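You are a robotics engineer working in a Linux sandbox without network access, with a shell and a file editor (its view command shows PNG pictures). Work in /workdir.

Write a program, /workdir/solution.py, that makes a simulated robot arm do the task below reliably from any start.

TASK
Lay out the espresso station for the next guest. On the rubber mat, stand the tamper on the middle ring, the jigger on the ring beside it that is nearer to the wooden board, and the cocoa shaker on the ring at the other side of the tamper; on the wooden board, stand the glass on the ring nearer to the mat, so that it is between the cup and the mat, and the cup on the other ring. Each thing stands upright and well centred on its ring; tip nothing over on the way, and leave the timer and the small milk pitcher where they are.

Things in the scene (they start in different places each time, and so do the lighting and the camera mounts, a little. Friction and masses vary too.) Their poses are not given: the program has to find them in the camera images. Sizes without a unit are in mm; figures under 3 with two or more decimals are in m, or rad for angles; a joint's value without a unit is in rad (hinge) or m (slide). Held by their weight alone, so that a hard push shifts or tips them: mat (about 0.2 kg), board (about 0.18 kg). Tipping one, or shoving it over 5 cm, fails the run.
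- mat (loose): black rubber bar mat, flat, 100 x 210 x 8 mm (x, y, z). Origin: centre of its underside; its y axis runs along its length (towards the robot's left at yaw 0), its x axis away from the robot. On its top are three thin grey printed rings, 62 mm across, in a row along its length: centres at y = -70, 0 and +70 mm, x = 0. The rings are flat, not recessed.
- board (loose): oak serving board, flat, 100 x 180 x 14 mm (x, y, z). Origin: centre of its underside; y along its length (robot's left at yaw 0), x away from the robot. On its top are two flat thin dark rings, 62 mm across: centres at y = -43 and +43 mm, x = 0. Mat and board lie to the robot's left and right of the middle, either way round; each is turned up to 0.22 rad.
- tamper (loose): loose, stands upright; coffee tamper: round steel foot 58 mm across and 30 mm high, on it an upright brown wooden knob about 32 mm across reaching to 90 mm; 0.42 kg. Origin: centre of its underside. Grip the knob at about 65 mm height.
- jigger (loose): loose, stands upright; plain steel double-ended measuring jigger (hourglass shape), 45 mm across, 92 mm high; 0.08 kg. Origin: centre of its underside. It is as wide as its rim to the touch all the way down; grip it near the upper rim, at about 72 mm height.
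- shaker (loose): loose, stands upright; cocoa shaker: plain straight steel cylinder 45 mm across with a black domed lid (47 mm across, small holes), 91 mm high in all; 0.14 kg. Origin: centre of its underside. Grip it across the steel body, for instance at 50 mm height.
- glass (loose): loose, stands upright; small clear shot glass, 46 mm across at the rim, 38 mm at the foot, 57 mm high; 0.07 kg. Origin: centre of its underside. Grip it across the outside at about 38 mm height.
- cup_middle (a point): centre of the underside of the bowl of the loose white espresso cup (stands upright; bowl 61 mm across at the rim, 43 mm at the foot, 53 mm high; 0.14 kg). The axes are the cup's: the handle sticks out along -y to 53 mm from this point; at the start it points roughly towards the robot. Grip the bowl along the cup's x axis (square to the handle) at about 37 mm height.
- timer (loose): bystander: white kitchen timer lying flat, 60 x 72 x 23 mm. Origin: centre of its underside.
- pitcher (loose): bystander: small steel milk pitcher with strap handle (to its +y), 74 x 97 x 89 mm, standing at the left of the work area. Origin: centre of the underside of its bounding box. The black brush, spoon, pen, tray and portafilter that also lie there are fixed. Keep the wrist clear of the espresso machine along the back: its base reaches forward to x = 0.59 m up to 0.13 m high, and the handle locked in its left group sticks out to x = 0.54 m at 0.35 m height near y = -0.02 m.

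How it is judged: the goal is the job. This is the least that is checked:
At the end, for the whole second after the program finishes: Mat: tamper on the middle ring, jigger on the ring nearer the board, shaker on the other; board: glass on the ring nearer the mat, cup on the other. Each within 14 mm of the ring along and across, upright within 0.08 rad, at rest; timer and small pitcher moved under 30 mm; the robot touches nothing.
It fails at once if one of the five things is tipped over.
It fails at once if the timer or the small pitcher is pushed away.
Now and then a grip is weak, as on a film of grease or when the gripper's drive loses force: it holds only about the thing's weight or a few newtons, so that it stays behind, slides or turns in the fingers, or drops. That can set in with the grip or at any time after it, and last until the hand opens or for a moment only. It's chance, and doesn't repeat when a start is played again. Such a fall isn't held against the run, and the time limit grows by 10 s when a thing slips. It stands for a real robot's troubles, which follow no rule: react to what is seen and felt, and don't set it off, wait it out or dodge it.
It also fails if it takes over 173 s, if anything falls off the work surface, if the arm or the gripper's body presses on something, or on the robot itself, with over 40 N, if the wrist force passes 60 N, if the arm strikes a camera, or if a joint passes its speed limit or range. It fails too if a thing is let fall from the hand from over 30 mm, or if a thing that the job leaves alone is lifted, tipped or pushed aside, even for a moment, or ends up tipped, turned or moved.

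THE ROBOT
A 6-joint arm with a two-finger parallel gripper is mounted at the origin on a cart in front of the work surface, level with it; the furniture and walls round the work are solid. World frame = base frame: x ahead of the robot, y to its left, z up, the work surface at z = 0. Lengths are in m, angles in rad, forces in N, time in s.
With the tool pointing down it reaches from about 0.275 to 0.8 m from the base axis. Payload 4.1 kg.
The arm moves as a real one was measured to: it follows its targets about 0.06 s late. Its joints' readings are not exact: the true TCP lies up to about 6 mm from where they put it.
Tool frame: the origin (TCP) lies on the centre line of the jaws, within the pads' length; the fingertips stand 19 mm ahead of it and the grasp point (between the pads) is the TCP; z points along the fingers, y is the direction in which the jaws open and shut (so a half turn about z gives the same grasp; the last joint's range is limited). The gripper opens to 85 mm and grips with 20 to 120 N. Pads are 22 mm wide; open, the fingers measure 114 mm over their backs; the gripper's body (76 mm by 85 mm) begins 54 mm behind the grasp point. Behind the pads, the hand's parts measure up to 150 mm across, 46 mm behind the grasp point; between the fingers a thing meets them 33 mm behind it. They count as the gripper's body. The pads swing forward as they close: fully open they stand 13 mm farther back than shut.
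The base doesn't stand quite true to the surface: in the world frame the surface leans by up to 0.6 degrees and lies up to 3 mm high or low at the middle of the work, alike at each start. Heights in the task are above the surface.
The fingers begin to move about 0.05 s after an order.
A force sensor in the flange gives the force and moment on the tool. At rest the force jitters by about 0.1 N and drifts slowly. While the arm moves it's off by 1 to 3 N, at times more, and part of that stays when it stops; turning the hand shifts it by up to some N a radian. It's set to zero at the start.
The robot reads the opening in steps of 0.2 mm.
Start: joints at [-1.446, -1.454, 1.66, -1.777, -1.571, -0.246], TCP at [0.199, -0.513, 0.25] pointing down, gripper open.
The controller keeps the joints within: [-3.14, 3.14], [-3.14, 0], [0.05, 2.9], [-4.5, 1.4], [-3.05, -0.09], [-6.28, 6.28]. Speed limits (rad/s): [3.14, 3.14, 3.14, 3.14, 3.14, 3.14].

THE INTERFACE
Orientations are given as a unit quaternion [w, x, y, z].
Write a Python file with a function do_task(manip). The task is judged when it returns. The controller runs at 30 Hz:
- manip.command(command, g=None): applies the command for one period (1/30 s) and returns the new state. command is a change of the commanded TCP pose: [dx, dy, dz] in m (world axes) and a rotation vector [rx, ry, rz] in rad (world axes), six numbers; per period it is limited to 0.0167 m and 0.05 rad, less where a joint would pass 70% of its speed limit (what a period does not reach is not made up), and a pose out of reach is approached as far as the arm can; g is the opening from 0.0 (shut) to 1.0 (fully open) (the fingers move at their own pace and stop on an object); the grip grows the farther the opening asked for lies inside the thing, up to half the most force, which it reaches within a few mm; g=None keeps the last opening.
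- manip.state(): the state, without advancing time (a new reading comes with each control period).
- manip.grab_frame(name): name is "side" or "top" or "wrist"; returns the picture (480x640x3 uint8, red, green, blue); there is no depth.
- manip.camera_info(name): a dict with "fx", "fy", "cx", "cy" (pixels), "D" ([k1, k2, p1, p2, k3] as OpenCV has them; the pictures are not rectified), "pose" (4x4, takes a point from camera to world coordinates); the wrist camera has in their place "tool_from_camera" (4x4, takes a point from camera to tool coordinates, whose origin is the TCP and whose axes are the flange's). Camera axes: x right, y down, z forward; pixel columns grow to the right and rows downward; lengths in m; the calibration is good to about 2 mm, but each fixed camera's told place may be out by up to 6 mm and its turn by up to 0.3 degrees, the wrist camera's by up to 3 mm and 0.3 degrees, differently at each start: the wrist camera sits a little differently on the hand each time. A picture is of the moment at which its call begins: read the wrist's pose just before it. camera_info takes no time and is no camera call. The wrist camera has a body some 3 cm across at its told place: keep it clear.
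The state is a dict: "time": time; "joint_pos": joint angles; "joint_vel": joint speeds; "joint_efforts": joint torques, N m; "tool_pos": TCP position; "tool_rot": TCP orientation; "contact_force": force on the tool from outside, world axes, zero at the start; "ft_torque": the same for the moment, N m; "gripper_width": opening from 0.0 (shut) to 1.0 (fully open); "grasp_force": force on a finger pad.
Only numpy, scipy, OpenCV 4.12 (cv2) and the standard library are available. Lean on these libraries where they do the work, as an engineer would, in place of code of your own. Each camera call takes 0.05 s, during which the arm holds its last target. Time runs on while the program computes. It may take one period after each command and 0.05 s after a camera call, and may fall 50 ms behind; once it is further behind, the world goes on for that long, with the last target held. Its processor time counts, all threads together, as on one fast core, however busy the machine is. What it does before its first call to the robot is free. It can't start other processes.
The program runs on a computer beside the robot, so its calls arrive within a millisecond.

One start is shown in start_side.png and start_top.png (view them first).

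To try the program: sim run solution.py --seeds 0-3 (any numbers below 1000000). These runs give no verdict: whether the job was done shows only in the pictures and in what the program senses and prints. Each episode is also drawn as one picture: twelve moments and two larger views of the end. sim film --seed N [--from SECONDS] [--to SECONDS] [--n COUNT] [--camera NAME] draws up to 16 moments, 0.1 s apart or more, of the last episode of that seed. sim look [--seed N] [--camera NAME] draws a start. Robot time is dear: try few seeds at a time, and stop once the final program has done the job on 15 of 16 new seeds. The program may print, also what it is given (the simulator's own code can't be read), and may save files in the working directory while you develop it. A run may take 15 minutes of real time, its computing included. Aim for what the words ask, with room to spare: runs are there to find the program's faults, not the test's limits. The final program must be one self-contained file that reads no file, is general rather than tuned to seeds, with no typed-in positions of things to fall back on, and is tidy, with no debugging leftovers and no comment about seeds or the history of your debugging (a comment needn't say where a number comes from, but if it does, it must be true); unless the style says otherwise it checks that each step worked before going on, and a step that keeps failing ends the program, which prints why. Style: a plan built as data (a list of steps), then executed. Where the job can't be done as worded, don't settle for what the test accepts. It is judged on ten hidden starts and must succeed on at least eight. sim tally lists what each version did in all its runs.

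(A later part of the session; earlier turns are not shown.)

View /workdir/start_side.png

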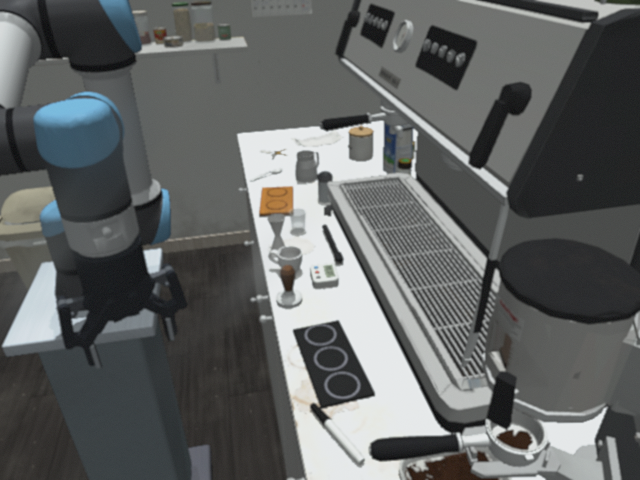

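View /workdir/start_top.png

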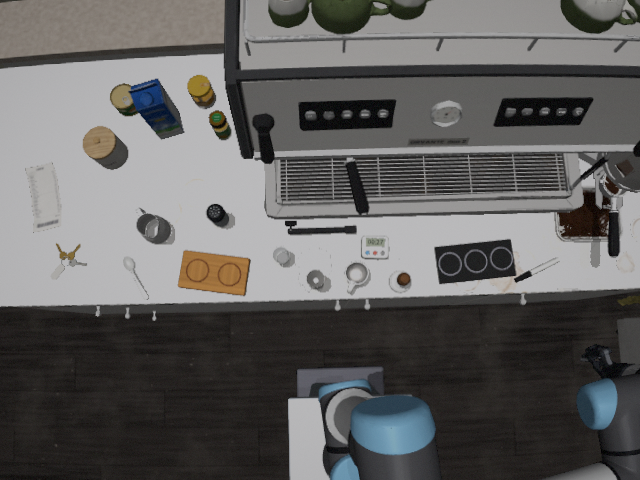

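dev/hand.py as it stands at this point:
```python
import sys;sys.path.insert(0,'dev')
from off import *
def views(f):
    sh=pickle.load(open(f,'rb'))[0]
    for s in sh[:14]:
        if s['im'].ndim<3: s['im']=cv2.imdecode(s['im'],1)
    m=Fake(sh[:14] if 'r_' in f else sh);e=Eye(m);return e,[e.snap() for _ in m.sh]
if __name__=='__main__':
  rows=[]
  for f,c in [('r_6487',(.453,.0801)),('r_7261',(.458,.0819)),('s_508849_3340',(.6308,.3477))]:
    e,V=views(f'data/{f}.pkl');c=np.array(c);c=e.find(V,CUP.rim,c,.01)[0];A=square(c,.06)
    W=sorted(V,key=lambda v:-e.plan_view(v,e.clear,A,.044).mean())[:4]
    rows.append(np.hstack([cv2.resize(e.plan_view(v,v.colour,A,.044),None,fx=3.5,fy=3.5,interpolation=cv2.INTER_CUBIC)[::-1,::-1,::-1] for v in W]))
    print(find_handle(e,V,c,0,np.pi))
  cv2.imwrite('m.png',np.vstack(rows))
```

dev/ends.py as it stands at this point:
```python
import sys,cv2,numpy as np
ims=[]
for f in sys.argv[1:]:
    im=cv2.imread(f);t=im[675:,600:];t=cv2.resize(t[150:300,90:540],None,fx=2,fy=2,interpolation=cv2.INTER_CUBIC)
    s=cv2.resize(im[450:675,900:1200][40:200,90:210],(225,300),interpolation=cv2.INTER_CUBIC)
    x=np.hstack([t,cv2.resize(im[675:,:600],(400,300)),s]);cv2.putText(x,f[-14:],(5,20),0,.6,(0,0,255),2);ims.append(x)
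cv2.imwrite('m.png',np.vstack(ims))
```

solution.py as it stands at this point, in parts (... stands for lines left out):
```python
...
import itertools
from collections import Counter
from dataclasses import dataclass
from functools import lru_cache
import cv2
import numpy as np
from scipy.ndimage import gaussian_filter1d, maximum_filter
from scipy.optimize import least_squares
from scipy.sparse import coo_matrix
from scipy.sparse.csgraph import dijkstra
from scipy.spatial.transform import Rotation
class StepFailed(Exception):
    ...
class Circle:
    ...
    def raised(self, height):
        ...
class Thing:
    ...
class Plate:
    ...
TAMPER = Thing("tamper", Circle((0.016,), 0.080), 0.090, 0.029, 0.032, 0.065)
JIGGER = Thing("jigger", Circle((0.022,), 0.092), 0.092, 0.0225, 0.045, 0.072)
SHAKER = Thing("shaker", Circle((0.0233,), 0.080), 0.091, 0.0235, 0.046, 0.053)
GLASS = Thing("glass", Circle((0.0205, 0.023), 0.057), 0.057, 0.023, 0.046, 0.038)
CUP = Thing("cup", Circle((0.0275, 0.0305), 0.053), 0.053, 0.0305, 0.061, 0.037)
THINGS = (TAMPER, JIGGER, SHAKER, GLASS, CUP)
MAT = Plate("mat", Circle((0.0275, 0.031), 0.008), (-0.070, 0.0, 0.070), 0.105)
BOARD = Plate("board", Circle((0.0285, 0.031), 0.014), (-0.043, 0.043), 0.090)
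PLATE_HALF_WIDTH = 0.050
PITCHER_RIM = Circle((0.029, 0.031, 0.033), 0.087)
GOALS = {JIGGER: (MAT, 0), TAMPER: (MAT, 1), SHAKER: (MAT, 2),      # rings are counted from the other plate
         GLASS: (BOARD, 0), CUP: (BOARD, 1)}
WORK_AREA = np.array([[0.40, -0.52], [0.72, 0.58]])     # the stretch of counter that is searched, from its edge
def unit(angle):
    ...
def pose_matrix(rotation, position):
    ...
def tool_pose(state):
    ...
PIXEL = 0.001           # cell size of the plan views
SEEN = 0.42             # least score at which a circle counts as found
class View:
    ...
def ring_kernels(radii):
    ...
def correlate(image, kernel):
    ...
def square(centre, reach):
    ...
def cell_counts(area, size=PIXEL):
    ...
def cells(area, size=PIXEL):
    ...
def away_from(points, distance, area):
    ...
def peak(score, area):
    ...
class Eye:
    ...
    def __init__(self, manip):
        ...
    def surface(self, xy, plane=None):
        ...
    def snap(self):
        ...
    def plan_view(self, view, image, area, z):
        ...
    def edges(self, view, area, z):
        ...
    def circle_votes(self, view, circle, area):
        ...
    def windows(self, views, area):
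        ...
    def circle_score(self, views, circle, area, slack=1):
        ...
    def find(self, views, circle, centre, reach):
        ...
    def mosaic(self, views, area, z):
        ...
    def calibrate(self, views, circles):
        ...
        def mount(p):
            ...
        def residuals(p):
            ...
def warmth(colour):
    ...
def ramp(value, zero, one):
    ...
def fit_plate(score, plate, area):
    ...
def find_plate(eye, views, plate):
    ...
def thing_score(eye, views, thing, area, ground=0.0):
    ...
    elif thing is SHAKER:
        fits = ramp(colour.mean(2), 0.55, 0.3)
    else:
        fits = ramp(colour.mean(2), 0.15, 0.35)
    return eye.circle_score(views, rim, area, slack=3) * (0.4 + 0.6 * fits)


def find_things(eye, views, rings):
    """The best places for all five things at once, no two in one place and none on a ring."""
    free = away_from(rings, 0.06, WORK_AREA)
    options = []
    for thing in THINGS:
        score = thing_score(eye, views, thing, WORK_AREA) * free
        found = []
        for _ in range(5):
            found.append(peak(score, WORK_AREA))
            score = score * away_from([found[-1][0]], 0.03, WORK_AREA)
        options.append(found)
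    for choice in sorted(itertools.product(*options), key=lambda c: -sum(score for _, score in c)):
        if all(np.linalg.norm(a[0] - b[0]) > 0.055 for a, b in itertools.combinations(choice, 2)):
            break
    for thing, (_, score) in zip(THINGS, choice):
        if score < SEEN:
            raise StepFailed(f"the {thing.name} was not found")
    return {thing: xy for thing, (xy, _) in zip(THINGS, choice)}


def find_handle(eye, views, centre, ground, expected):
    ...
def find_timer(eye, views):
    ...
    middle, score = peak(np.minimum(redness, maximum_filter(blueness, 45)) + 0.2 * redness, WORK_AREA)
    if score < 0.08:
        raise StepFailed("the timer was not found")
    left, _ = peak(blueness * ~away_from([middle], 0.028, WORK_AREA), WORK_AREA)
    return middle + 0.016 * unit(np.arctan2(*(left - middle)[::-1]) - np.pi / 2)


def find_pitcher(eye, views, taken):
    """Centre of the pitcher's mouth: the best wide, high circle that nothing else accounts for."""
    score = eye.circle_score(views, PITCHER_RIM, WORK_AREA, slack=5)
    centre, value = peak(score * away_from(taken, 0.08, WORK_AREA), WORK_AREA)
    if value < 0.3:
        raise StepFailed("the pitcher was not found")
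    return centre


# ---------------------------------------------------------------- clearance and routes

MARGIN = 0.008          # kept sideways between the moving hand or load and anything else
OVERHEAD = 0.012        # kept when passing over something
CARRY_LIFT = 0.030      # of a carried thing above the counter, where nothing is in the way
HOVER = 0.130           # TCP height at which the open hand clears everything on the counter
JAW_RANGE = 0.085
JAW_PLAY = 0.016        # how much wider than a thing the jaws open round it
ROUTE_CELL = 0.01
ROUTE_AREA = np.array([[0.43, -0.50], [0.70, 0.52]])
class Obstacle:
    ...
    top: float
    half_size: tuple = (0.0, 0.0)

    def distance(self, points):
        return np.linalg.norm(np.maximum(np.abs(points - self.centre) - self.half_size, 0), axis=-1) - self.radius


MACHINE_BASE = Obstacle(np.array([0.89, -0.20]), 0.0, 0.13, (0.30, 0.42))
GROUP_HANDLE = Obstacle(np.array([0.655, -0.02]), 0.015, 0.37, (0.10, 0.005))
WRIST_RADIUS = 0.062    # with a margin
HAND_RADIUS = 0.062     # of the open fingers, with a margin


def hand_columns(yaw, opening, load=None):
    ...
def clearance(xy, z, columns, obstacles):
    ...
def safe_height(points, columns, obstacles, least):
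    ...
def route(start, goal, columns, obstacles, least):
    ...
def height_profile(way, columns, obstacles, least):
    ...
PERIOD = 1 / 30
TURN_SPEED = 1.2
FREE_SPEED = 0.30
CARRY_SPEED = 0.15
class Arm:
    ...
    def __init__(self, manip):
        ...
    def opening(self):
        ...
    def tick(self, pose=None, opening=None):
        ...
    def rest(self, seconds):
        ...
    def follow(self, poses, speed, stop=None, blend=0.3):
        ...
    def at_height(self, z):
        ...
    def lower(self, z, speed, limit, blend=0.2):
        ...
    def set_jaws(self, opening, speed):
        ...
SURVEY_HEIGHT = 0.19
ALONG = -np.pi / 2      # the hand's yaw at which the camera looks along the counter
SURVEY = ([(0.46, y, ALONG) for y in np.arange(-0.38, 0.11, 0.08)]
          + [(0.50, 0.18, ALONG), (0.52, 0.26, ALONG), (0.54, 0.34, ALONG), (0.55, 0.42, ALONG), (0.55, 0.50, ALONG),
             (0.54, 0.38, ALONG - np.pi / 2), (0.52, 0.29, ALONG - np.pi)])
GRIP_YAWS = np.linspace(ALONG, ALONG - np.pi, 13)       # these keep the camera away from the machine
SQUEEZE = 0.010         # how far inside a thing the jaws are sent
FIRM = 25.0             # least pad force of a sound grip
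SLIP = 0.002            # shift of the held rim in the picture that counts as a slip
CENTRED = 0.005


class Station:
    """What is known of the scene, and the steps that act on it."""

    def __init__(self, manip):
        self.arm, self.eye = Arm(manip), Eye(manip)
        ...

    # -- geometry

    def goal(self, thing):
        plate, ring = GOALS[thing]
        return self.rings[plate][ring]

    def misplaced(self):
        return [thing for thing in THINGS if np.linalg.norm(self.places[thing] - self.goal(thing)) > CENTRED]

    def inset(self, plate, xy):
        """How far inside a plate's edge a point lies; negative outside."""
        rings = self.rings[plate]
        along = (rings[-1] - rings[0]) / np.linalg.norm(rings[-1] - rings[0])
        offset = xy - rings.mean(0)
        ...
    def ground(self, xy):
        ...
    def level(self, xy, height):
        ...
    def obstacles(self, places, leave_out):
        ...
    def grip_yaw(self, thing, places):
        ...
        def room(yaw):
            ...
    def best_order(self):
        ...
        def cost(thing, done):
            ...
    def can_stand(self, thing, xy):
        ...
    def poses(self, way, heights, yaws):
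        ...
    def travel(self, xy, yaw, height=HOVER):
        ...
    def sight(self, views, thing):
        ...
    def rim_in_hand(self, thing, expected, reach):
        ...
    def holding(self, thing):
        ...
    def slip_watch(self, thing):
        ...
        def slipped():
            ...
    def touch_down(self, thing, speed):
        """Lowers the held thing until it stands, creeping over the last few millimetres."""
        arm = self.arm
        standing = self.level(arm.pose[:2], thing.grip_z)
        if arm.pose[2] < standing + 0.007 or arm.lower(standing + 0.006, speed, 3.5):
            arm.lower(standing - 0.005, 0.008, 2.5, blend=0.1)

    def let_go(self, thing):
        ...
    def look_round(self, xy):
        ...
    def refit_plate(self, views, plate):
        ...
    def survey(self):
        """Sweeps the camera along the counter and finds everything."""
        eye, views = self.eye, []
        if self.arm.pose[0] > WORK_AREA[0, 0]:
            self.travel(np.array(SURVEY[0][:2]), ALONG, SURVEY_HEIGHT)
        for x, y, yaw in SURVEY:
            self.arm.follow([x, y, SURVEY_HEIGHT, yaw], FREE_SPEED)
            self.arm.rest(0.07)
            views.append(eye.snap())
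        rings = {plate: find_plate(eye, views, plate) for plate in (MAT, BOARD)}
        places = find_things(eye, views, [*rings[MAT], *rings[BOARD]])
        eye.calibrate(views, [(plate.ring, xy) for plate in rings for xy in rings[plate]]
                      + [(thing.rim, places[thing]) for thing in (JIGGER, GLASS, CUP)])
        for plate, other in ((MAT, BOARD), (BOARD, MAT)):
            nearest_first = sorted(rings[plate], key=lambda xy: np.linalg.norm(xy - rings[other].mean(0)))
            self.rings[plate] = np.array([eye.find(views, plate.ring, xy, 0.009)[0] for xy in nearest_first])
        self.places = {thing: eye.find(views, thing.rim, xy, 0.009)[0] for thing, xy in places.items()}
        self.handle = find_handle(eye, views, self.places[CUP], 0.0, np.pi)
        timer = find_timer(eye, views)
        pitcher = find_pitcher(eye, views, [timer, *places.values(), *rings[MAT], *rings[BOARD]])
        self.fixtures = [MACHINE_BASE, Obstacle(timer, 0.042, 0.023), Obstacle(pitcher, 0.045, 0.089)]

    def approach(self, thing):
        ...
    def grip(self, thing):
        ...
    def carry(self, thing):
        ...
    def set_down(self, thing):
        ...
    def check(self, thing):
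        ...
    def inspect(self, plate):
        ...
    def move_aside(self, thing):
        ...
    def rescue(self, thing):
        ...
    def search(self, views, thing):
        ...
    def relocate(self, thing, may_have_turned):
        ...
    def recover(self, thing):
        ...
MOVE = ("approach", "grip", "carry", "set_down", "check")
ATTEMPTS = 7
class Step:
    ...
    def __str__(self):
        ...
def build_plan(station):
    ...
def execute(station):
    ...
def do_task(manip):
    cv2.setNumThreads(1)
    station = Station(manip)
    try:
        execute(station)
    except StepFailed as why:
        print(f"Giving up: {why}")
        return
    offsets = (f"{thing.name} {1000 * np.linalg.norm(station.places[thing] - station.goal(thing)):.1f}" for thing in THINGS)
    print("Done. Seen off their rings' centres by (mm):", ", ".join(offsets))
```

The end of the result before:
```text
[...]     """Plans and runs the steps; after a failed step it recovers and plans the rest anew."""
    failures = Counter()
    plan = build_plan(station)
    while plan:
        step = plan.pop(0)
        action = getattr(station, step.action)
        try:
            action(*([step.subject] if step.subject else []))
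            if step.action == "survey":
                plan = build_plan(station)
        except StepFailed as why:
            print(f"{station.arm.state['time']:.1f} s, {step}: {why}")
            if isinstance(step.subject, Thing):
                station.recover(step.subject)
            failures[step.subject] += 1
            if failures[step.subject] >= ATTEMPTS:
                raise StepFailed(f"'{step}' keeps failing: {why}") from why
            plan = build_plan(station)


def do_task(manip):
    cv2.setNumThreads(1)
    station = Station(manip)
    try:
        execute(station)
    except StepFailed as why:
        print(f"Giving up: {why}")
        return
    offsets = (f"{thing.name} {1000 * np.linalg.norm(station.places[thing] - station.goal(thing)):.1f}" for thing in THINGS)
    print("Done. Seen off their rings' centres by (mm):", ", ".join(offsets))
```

```bash
cd /workdir; cat > dev/marg2.py <<'E'
import sys;sys.path.insert(0,'dev')
from hand import *
for f in sorted(glob.glob('data/r_*')):
    e,V=views(f);r={p:find_plate(e,V,p) for p in (MAT,BOARD)};rs=[*r[MAT],*r[BOARD]];th=find_things(e,V,rs)
    free=away_from(rs,.06,WORK_AREA)*away_from(th.values(),.05,WORK_AREA);out=[]
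    for k in (JIGGER,SHAKER,GLASS,CUP):
        p,v=peak(thing_score(e,V,k,WORK_AREA)*free,WORK_AREA);out+=[k.name,p.round(2),round(v,2)]
    S=e.circle_score(V,PITCHER_RIM,WORK_AREA,5)*away_from(rs,.06,WORK_AREA);p,v=peak(S,WORK_AREA);p2,v2=peak(S*away_from([p],.05,WORK_AREA),WORK_AREA)
    print(f[-8:-4],*out,'pitcher',p.round(2),round(v,2),p2.round(2),round(v2,2))
E
python3 dev/marg2.py
```

```text
5663 jigger [0.58 0.49] 0.56 shaker [0.59 0.52] 0.35 glass [0.58 0.52] 0.34 cup [0.59 0.52] 0.5 pitcher [0.59 0.51] 0.59 [0.61 0.33] 0.28
6186 jigger [0.58 0.49] 0.5 shaker [0.6  0.51] 0.3 glass [0.59 0.51] 0.44 cup [0.6  0.51] 0.53 pitcher [0.59 0.5 ] 0.62 [ 0.44 -0.02] 0.41
6364 jigger [0.58 0.5 ] 0.57 shaker [0.59 0.51] 0.44 glass [0.58 0.51] 0.37 cup [0.59 0.52] 0.59 pitcher [0.58 0.51] 0.6 [ 0.43 -0.02] 0.33
6487 jigger [0.59 0.49] 0.49 shaker [0.6  0.51] 0.31 glass [0.59 0.5 ] 0.37 cup [0.6 0.5] 0.41 pitcher [0.6  0.49] 0.55 [ 0.44 -0.02] 0.36
6653 jigger [0.58 0.5 ] 0.52 shaker [0.58 0.51] 0.43 glass [0.58 0.52] 0.37 cup [0.58 0.52] 0.57 pitcher [0.58 0.51] 0.59 [ 0.44 -0.01] 0.33
7177 jigger [0.57 0.49] 0.5 shaker [0.59 0.51] 0.44 glass [ 0.43 -0.35] 0.32 cup [0.58 0.51] 0.45 pitcher [0.58 0.49] 0.58 [0.44 0.09] 0.33
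7261 jigger [0.58 0.48] 0.55 shaker [0.58 0.5 ] 0.42 glass [0.58 0.5 ] 0.35 cup [0.59 0.51] 0.46 pitcher [0.58 0.5 ] 0.56 [ 0.44 -0.14] 0.33
8237 jigger [0.58 0.48] 0.44 shaker [0.58 0.49] 0.33 glass [0.58 0.51] 0.31 cup [0.59 0.51] 0.42 pitcher [0.59 0.49] 0.57 [ 0.44 -0.03] 0.3
```

```bash
cd /workdir; python3 - <<'E'
s=open('solution.py').read()
a=s.index("def find_pitcher(");b=s.index("# ---------------------------------------------------------------- clearance")
s=s[:a]+'''def find_pitcher(eye, views, rings):
    """Centre of the pitcher's mouth: the best wide, high circle on the left half of the counter."""
    area = np.array([[WORK_AREA[0, 0], 0.0], WORK_AREA[1]])
    centre, score = peak(eye.circle_score(views, PITCHER_RIM, area, slack=5) * away_from(rings, 0.06, area), area)
    if score < 0.3:
        raise StepFailed("the pitcher was not found")
    return centre


'''+s[b:]
s=s.replace('''def find_things(eye, views, rings):
    """The best places for all five things at once, no two in one place and none on a ring."""
    free = away_from(rings, 0.06, WORK_AREA)''','''def find_things(eye, views, taken):
    """The best places for all five things at once, no two in one place and none in a place already taken."""
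    free = away_from(taken, 0.06, WORK_AREA)''')
s=s.replace('''        places = find_things(eye, views, [*rings[MAT], *rings[BOARD]])
''','''        pitcher = find_pitcher(eye, views, [*rings[MAT], *rings[BOARD]])
        places = find_things(eye, views, [*rings[MAT], *rings[BOARD], pitcher])
''').replace('''        pitcher = find_pitcher(eye, views, [timer, *places.values(), *rings[MAT], *rings[BOARD]])
''','')
s=s.replace('''        if arm.pose[2] < standing + 0.007 or arm.lower(standing + 0.006, speed, 3.5):
            arm.lower(standing - 0.005, 0.008, 2.5, blend=0.1)
''','''        if arm.pose[2] > standing + 0.007:
            arm.lower(standing + 0.006, speed, 3.5)
        arm.lower(standing - 0.005, 0.008, 2.5, blend=0.1)
''')
s=s.replace('''    offsets = (f"{thing.name} {1000 * np.linalg.norm(station.places[thing] - station.goal(thing)):.1f}" for thing in THINGS)
    print("Done. Seen off their rings' centres by (mm):", ", ".join(offsets))''','''    print("Done. Seen off their rings' centres by (mm):",
          ", ".join(f"{thing.name} {1000 * station.miss(thing):.1f}" for thing in THINGS))''')
s=s.replace('''    def misplaced(self):
        return [thing for thing in THINGS if np.linalg.norm(self.places[thing] - self.goal(thing)) > CENTRED]
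''','''    def miss(self, thing):
        return np.linalg.norm(self.places[thing] - self.goal(thing))

    def misplaced(self):
        return [thing for thing in THINGS if self.miss(thing) > CENTRED]
''')
s=s.replace("CENTRED = 0.005\n","CENTRED = 0.005         # a thing seen farther than this from its ring's centre is moved again\n")
s=s.replace('''MACHINE_BASE = Obstacle(''','''# The espresso machine is built in: its base begins at x = 0.59 and its group handle at x = 0.54.
MACHINE_BASE = Obstacle(''')
open('solution.py','w').write(s)
E
sed -i 's/^_INJ=.*/_INJ={1:(3.2,.1),3:(3.0,.15),5:(2.6,.15),7:(3.0,.15)}/' dev/inject.py
cat solution.py dev/wrap.py dev/inject.py > dev/inj.py; sim run dev/inj.py --seeds 8
```

```text
seed 8: ran (139.26 s, 6.39 s of it while the program computed)
  peaks (forces smoothed over 0.04 s; joint_speed as a share of its limit): {'wrist_N': 13.95, 'joint_speed': 0.5}
  printed:
    INJECT 44.52 (3.2, 0.1) [ 0.4597 -0.0168  0.097 ]
    44.7 s, carry tamper: the grip on the tamper gave way
    INJECT 69.84 (3.0, 0.15) [ 0.4799 -0.2162  0.1054]
    70.0 s, carry jigger: the grip on the jigger gave way
    INJECT 89.12 (2.6, 0.15) [0.5781 0.3714 0.0653]
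    89.3 s, carry cup: the grip on the cup gave way
    INJECT 116.81 (3.0, 0.15) [0.4899 0.2494 0.0682]
    117.0 s, carry glass: the grip on the glass gave way
    Done. Seen off their rings' centres by (mm): tamper 1.1, jigger 1.2, shaker 0.5, glass 0.7, cup 1.9
    LOG /workdir/data/r_6364.pkl
seed 8 drawn, picture: /workdir/pics/film_14_8.png
1 run
```

```bash
cd /workdir; sim run solution.py --seeds 100-103 | tee o.txt; python3 dev/ends.py $(grep -o '/workdir/pics/[a-z0-9_]*.png' o.txt)
```

View /workdir/m.png

```text
seed 100: ran (115.05 s, 4.52 s of it while the program computed)
  peaks (forces smoothed over 0.04 s; joint_speed as a share of its limit): {'wrist_N': 12.75, 'joint_speed': 0.55}
  printed:
    55.8 s, carry cup: the grip on the cup gave way
    Done. Seen off their rings' centres by (mm): tamper 1.3, jigger 0.3, shaker 0.6, glass 0.4, cup 2.5
seed 101: ran (97.74 s, 4.69 s of it while the program computed)
  peaks (forces smoothed over 0.04 s; joint_speed as a share of its limit): {'wrist_N': 11.8, 'joint_speed': 0.49}
  printed:
    Done. Seen off their rings' centres by (mm): tamper 0.9, jigger 0.2, shaker 1.4, glass 1.2, cup 0.8
seed 102: ran (105.23 s, 6.13 s of it while the program computed)
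  peaks (forces smoothed over 0.04 s; joint_speed as a share of its limit): {'wrist_N': 13.49, 'joint_speed': 0.56}
  printed:
    41.9 s, grip tamper: no firm grip on the tamper
    Done. Seen off their rings' centres by (mm): tamper 1.4, jigger 0.4, shaker 0.3, glass 0.3, cup 1.9
seed 103: ran (110.54 s, 5.92 s of it while the program computed)
  peaks (forces smoothed over 0.04 s; joint_speed as a share of its limit): {'wrist_N': 13.97, 'joint_speed': 0.56}
  printed:
    Done. Seen off their rings' centres by (mm): tamper 0.6, jigger 0.5, shaker 0.5, glass 0.5, cup 1.0
seed 100 drawn, picture: /workdir/pics/film_18_100.png
seed 101 drawn, picture: /workdir/pics/film_18_101.png
seed 102 drawn, picture: /workdir/pics/film_18_102.png
seed 103 drawn, picture: /workdir/pics/film_18_103.png
4 run
```

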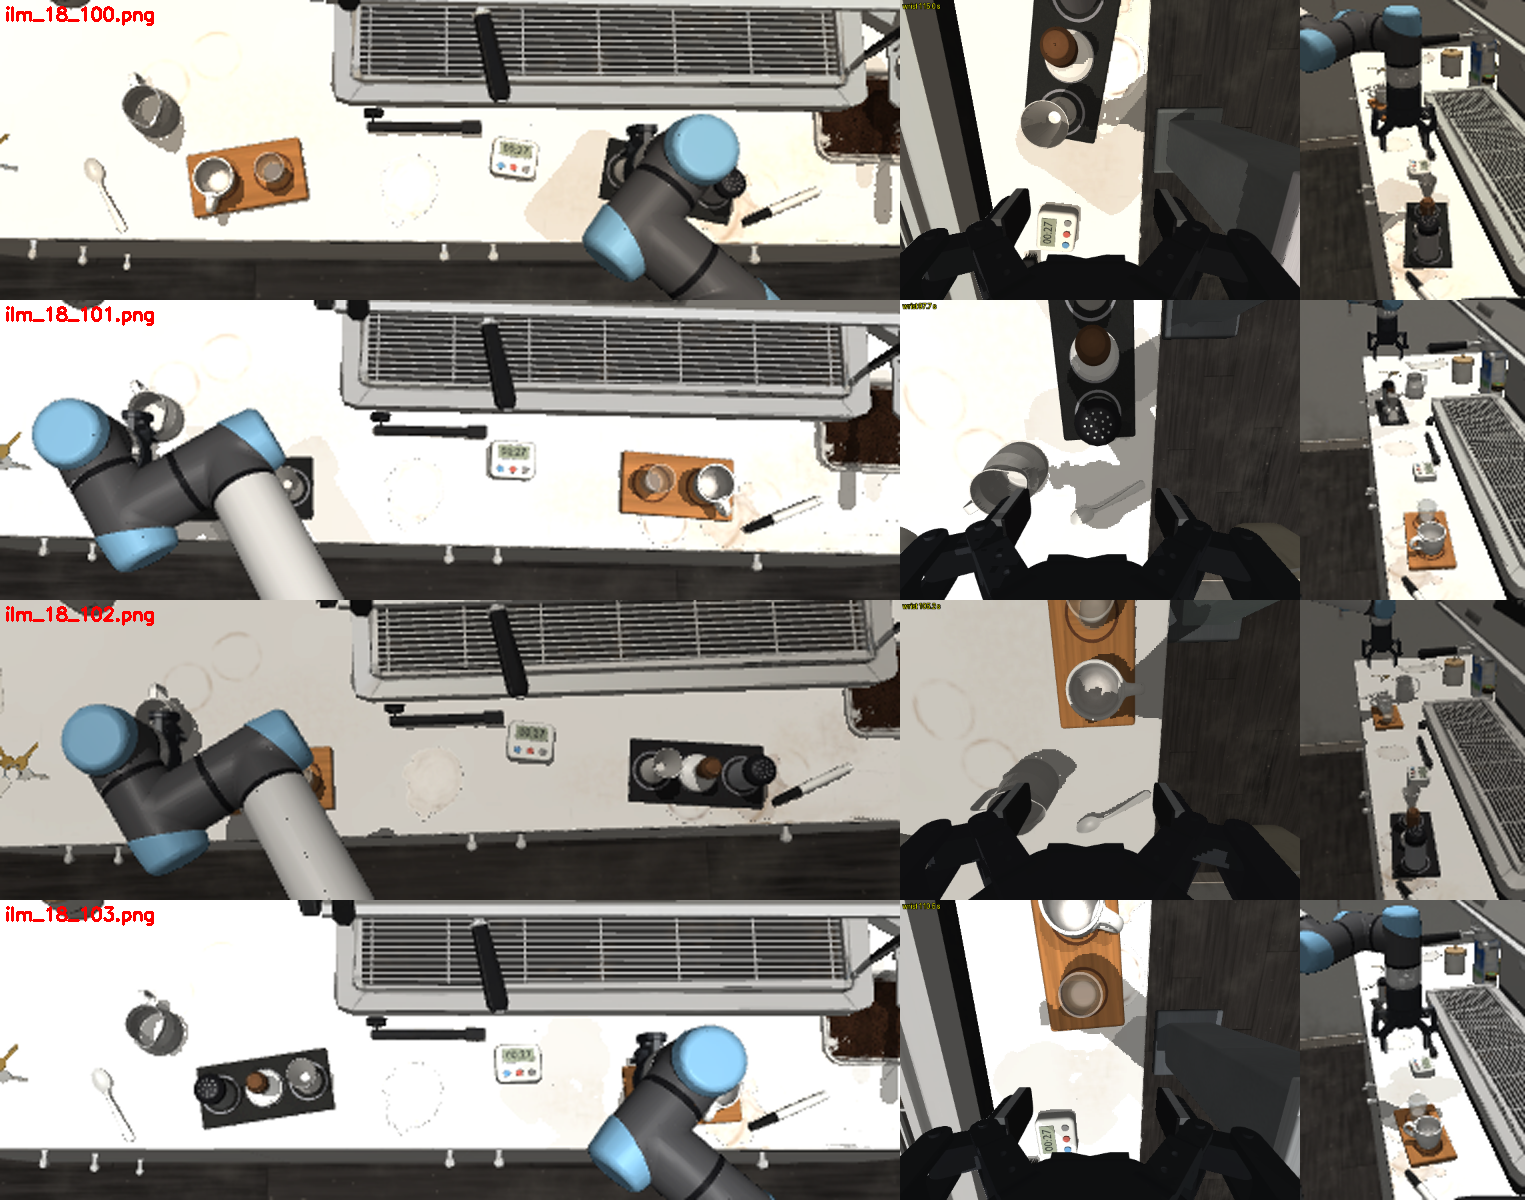

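```bash
cd /workdir; sim run solution.py --seeds 104-107 | tee o.txt; python3 dev/ends.py $(grep -o '/workdir/pics/[a-z0-9_]*.png' o.txt)
```

View /workdir/m.png

```text
seed 104: ran (107.03 s, 7.75 s of it while the program computed)
  peaks (forces smoothed over 0.04 s; joint_speed as a share of its limit): {'wrist_N': 5.83, 'joint_speed': 0.49}
  printed:
    28.3 s, carry tamper: the grip on the tamper gave way
    40.0 s, carry tamper: the grip on the tamper gave way
    49.1 s, carry tamper: the grip on the tamper gave way
    60.7 s, carry tamper: the grip on the tamper gave way
    69.9 s, carry tamper: the grip on the tamper gave way
    83.7 s, carry tamper: the grip on the tamper gave way
    97.9 s, carry tamper: the grip on the tamper gave way
    Giving up: 'carry tamper' keeps failing: the grip on the tamper gave way
seed 105: ran (109.57 s, 4.12 s of it while the program computed)
  peaks (forces smoothed over 0.04 s; joint_speed as a share of its limit): {'wrist_N': 11.91, 'joint_speed': 0.48}
  printed:
    Done. Seen off their rings' centres by (mm): tamper 1.4, jigger 0.7, shaker 0.5, glass 0.8, cup 2.2
seed 106: ran (107.2 s, 3.93 s of it while the program computed)
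  peaks (forces smoothed over 0.04 s; joint_speed as a share of its limit): {'wrist_N': 12.69, 'joint_speed': 0.46}
  printed:
    73.2 s, carry tamper: the grip on the tamper gave way
    Done. Seen off their rings' centres by (mm): tamper 2.0, jigger 0.2, shaker 2.1, glass 1.1, cup 0.1
seed 107: ran (90.39 s, 8.44 s of it while the program computed)
  peaks (forces smoothed over 0.04 s; joint_speed as a share of its limit): {'wrist_N': 9.84, 'joint_speed': 0.5}
  printed:
    41.9 s, carry shaker: the grip on the shaker gave way
    47.9 s, carry shaker: the grip on the shaker gave way
    55.4 s, carry shaker: the grip on the shaker gave way
    63.5 s, carry shaker: the grip on the shaker gave way
    71.0 s, carry shaker: the grip on the shaker gave way
    79.4 s, carry shaker: the grip on the shaker gave way
    86.8 s, carry shaker: the grip on the shaker gave way
    Giving up: 'carry shaker' keeps failing: the grip on the shaker gave way
seed 104 drawn, picture: /workdir/pics/film_22_104.png
seed 105 drawn, picture: /workdir/pics/film_22_105.png
seed 106 drawn, picture: /workdir/pics/film_22_106.png
seed 107 drawn, picture: /workdir/pics/film_22_107.png
4 run
```

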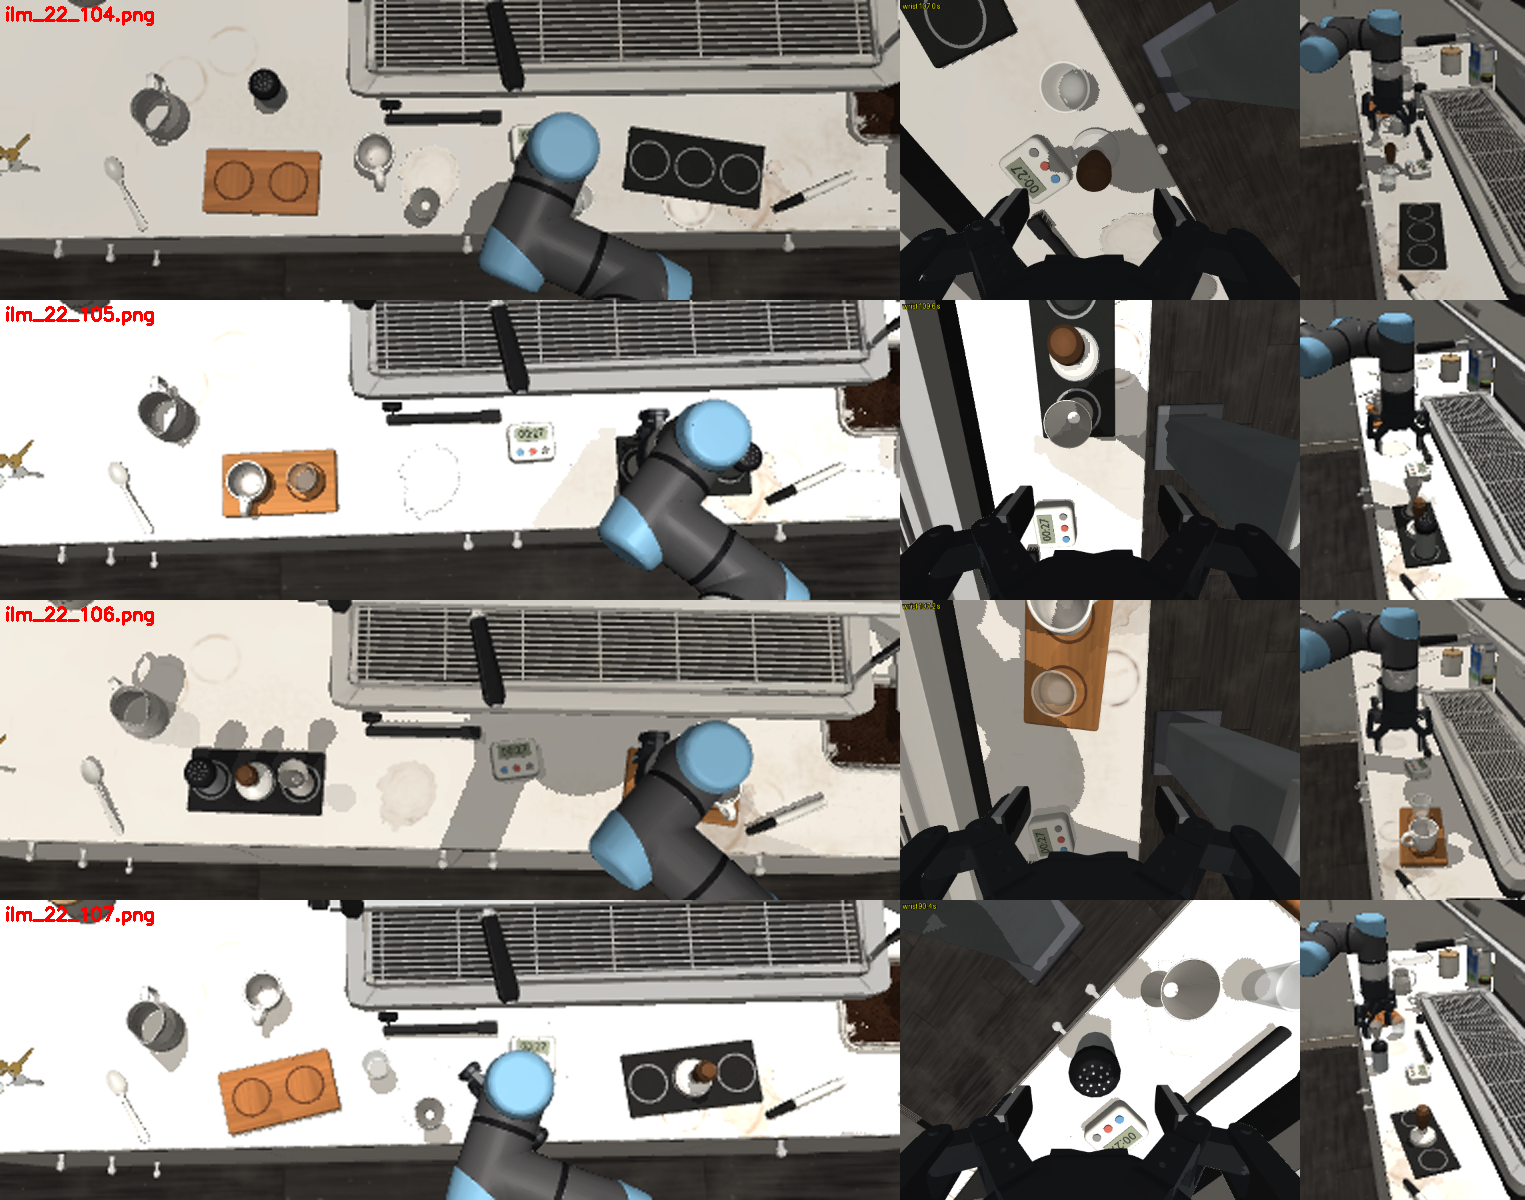

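```bash
cd /workdir; (cat solution.py; echo "ATTEMPTS=3"; cat dev/wrap.py) > dev/logged.py; sim run dev/logged.py --seeds 104,107
```

```text
seed 104: ran (65.86 s, 6.19 s of it while the program computed)
  peaks (forces smoothed over 0.04 s; joint_speed as a share of its limit): {'wrist_N': 5.84, 'joint_speed': 0.49}
  printed:
    28.6 s, carry tamper: the grip on the tamper gave way
    42.6 s, carry tamper: the grip on the tamper gave way
    56.5 s, carry tamper: the grip on the tamper gave way
    Giving up: 'carry tamper' keeps failing: the grip on the tamper gave way
    LOG /workdir/data/r_1094.pkl
seed 107: ran (101.9 s, 5.4 s of it while the program computed)
  peaks (forces smoothed over 0.04 s; joint_speed as a share of its limit): {'wrist_N': 7.39, 'joint_speed': 0.5}
  printed:
    Done. Seen off their rings' centres by (mm): tamper 0.9, jigger 0.7, shaker 0.5, glass 0.4, cup 3.1
    LOG /workdir/data/r_3381.pkl
seed 104 drawn, picture: /workdir/pics/film_24_104.png
seed 107 drawn, picture: /workdir/pics/film_24_107.png
2 run
```

```bash
cd /workdir; cat > dev/trk.py <<'E'
import sys;sys.path.insert(0,'dev')
from hand import *
def grips(f):
    sh,log=pickle.load(open(f,'rb'));out=[];prev=False
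    for s in sh:
        h=s['state']['gripper_width']<.8 and s['state']['grasp_force']>25
        if h and not prev: out.append([])
        if h: out[-1].append(s)
        prev=h
    return out
dec=lambda s:cv2.imdecode(s['im'],1)
if __name__=='__main__':
  rows=[]
  for f,k,th in [('1094',0,TAMPER),('1094',1,TAMPER),('3381',1,SHAKER)]:
    g=grips(f'data/r_{f}.pkl')[k];e,_=views(f'data/r_{f}.pkl');x=[dict(s,im=dec(s)) for s in g];e.manip=Fake(x);V=[e.snap() for _ in x]
    o=[e.find([v],th.rim.raised(v.tool[2,3]-th.grip_z),v.tool[:2,3],.012) for v in V]
    print(np.round([(p-v.tool[:2,3])@v.tool[:2,0]*1e3 for (p,_),v in zip(o,V)],1),np.round([q for _,q in o],2))
    rows.append(np.hstack([cv2.resize((255*(x[i]['im'][200:450,220:420,::-1]/255)**.6).astype('u1'),None,fx=1.6,fy=1.6) for i in (0,len(x)//4,len(x)//2,-3,-2,-1)]))
  cv2.imwrite('m.png',np.vstack(rows))
E
python3 dev/trk.py
```

View /workdir/m.png

```text
[-2.2 -1.9 -2.  -2.1 -2.1 -2.2 -1.9 -2.2 -2.1 -2.3 -2.1 -2.1 -2.2 -2.1
 -1.9 -2.  -2.3 -2.1 -2.2 -1.7 -2.1 -2.  -2.1 -2.2 -1.8 -0.6 -0.4  0.1] [0.51 0.5  0.48 0.5  0.5  0.5  0.48 0.48 0.49 0.47 0.47 0.48 0.49 0.47
 0.49 0.47 0.48 0.48 0.5  0.49 0.49 0.5  0.49 0.51 0.45 0.39 0.37 0.37]
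[-3.8 -3.6 -3.7 -3.7 -3.7 -3.8 -3.6 -3.8 -4.  -3.7 -3.7 -3.7 -3.6 -3.4
 -3.6 -3.6 -3.7 -3.7 -3.7 -3.9 -3.7 -4.2 -3.3 -2.7 -1.1 -1.3] [0.55 0.55 0.56 0.55 0.55 0.55 0.54 0.54 0.54 0.55 0.54 0.53 0.49 0.49
 0.49 0.52 0.53 0.51 0.52 0.53 0.52 0.47 0.42 0.35 0.39 0.34]
[ 5.   5.   5.   5.   4.9  5.   4.9  4.9  4.9  5.   4.9  4.9  4.9  4.9
  4.9  5.   5.   5.1  5.1  5.   5.   5.   5.   5.1  5.   4.9  5.   5.1
  5.   5.  -0.4  5.   5.   4.9  5.   4.9  5.2  4.9  5.   4.8  4.9  5.1
  5.   5.1  5.  -0.4  5.   5.   5.   4.9  4.9  5.   4.9  5.1  5.   5.
  5.   5.   4.9  4.9  5.   5.1  5.  -0.5  5. ] [0.44 0.45 0.44 0.45 0.43 0.44 0.46 0.46 0.45 0.44 0.44 0.44 0.45 0.47
 0.43 0.44 0.44 0.46 0.43 0.44 0.44 0.44 0.44 0.45 0.42 0.42 0.42 0.42
 0.44 0.42 0.41 0.43 0.43 0.42 0.43 0.45 0.43 0.46 0.42 0.42 0.44 0.44
 0.42 0.43 0.43 0.45 0.43 0.43 0.42 0.45 0.45 0.44 0.45 0.46 0.44 0.45
 0.44 0.44 0.45 0.47 0.46 0.45 0.44 0.44 0.45]
```

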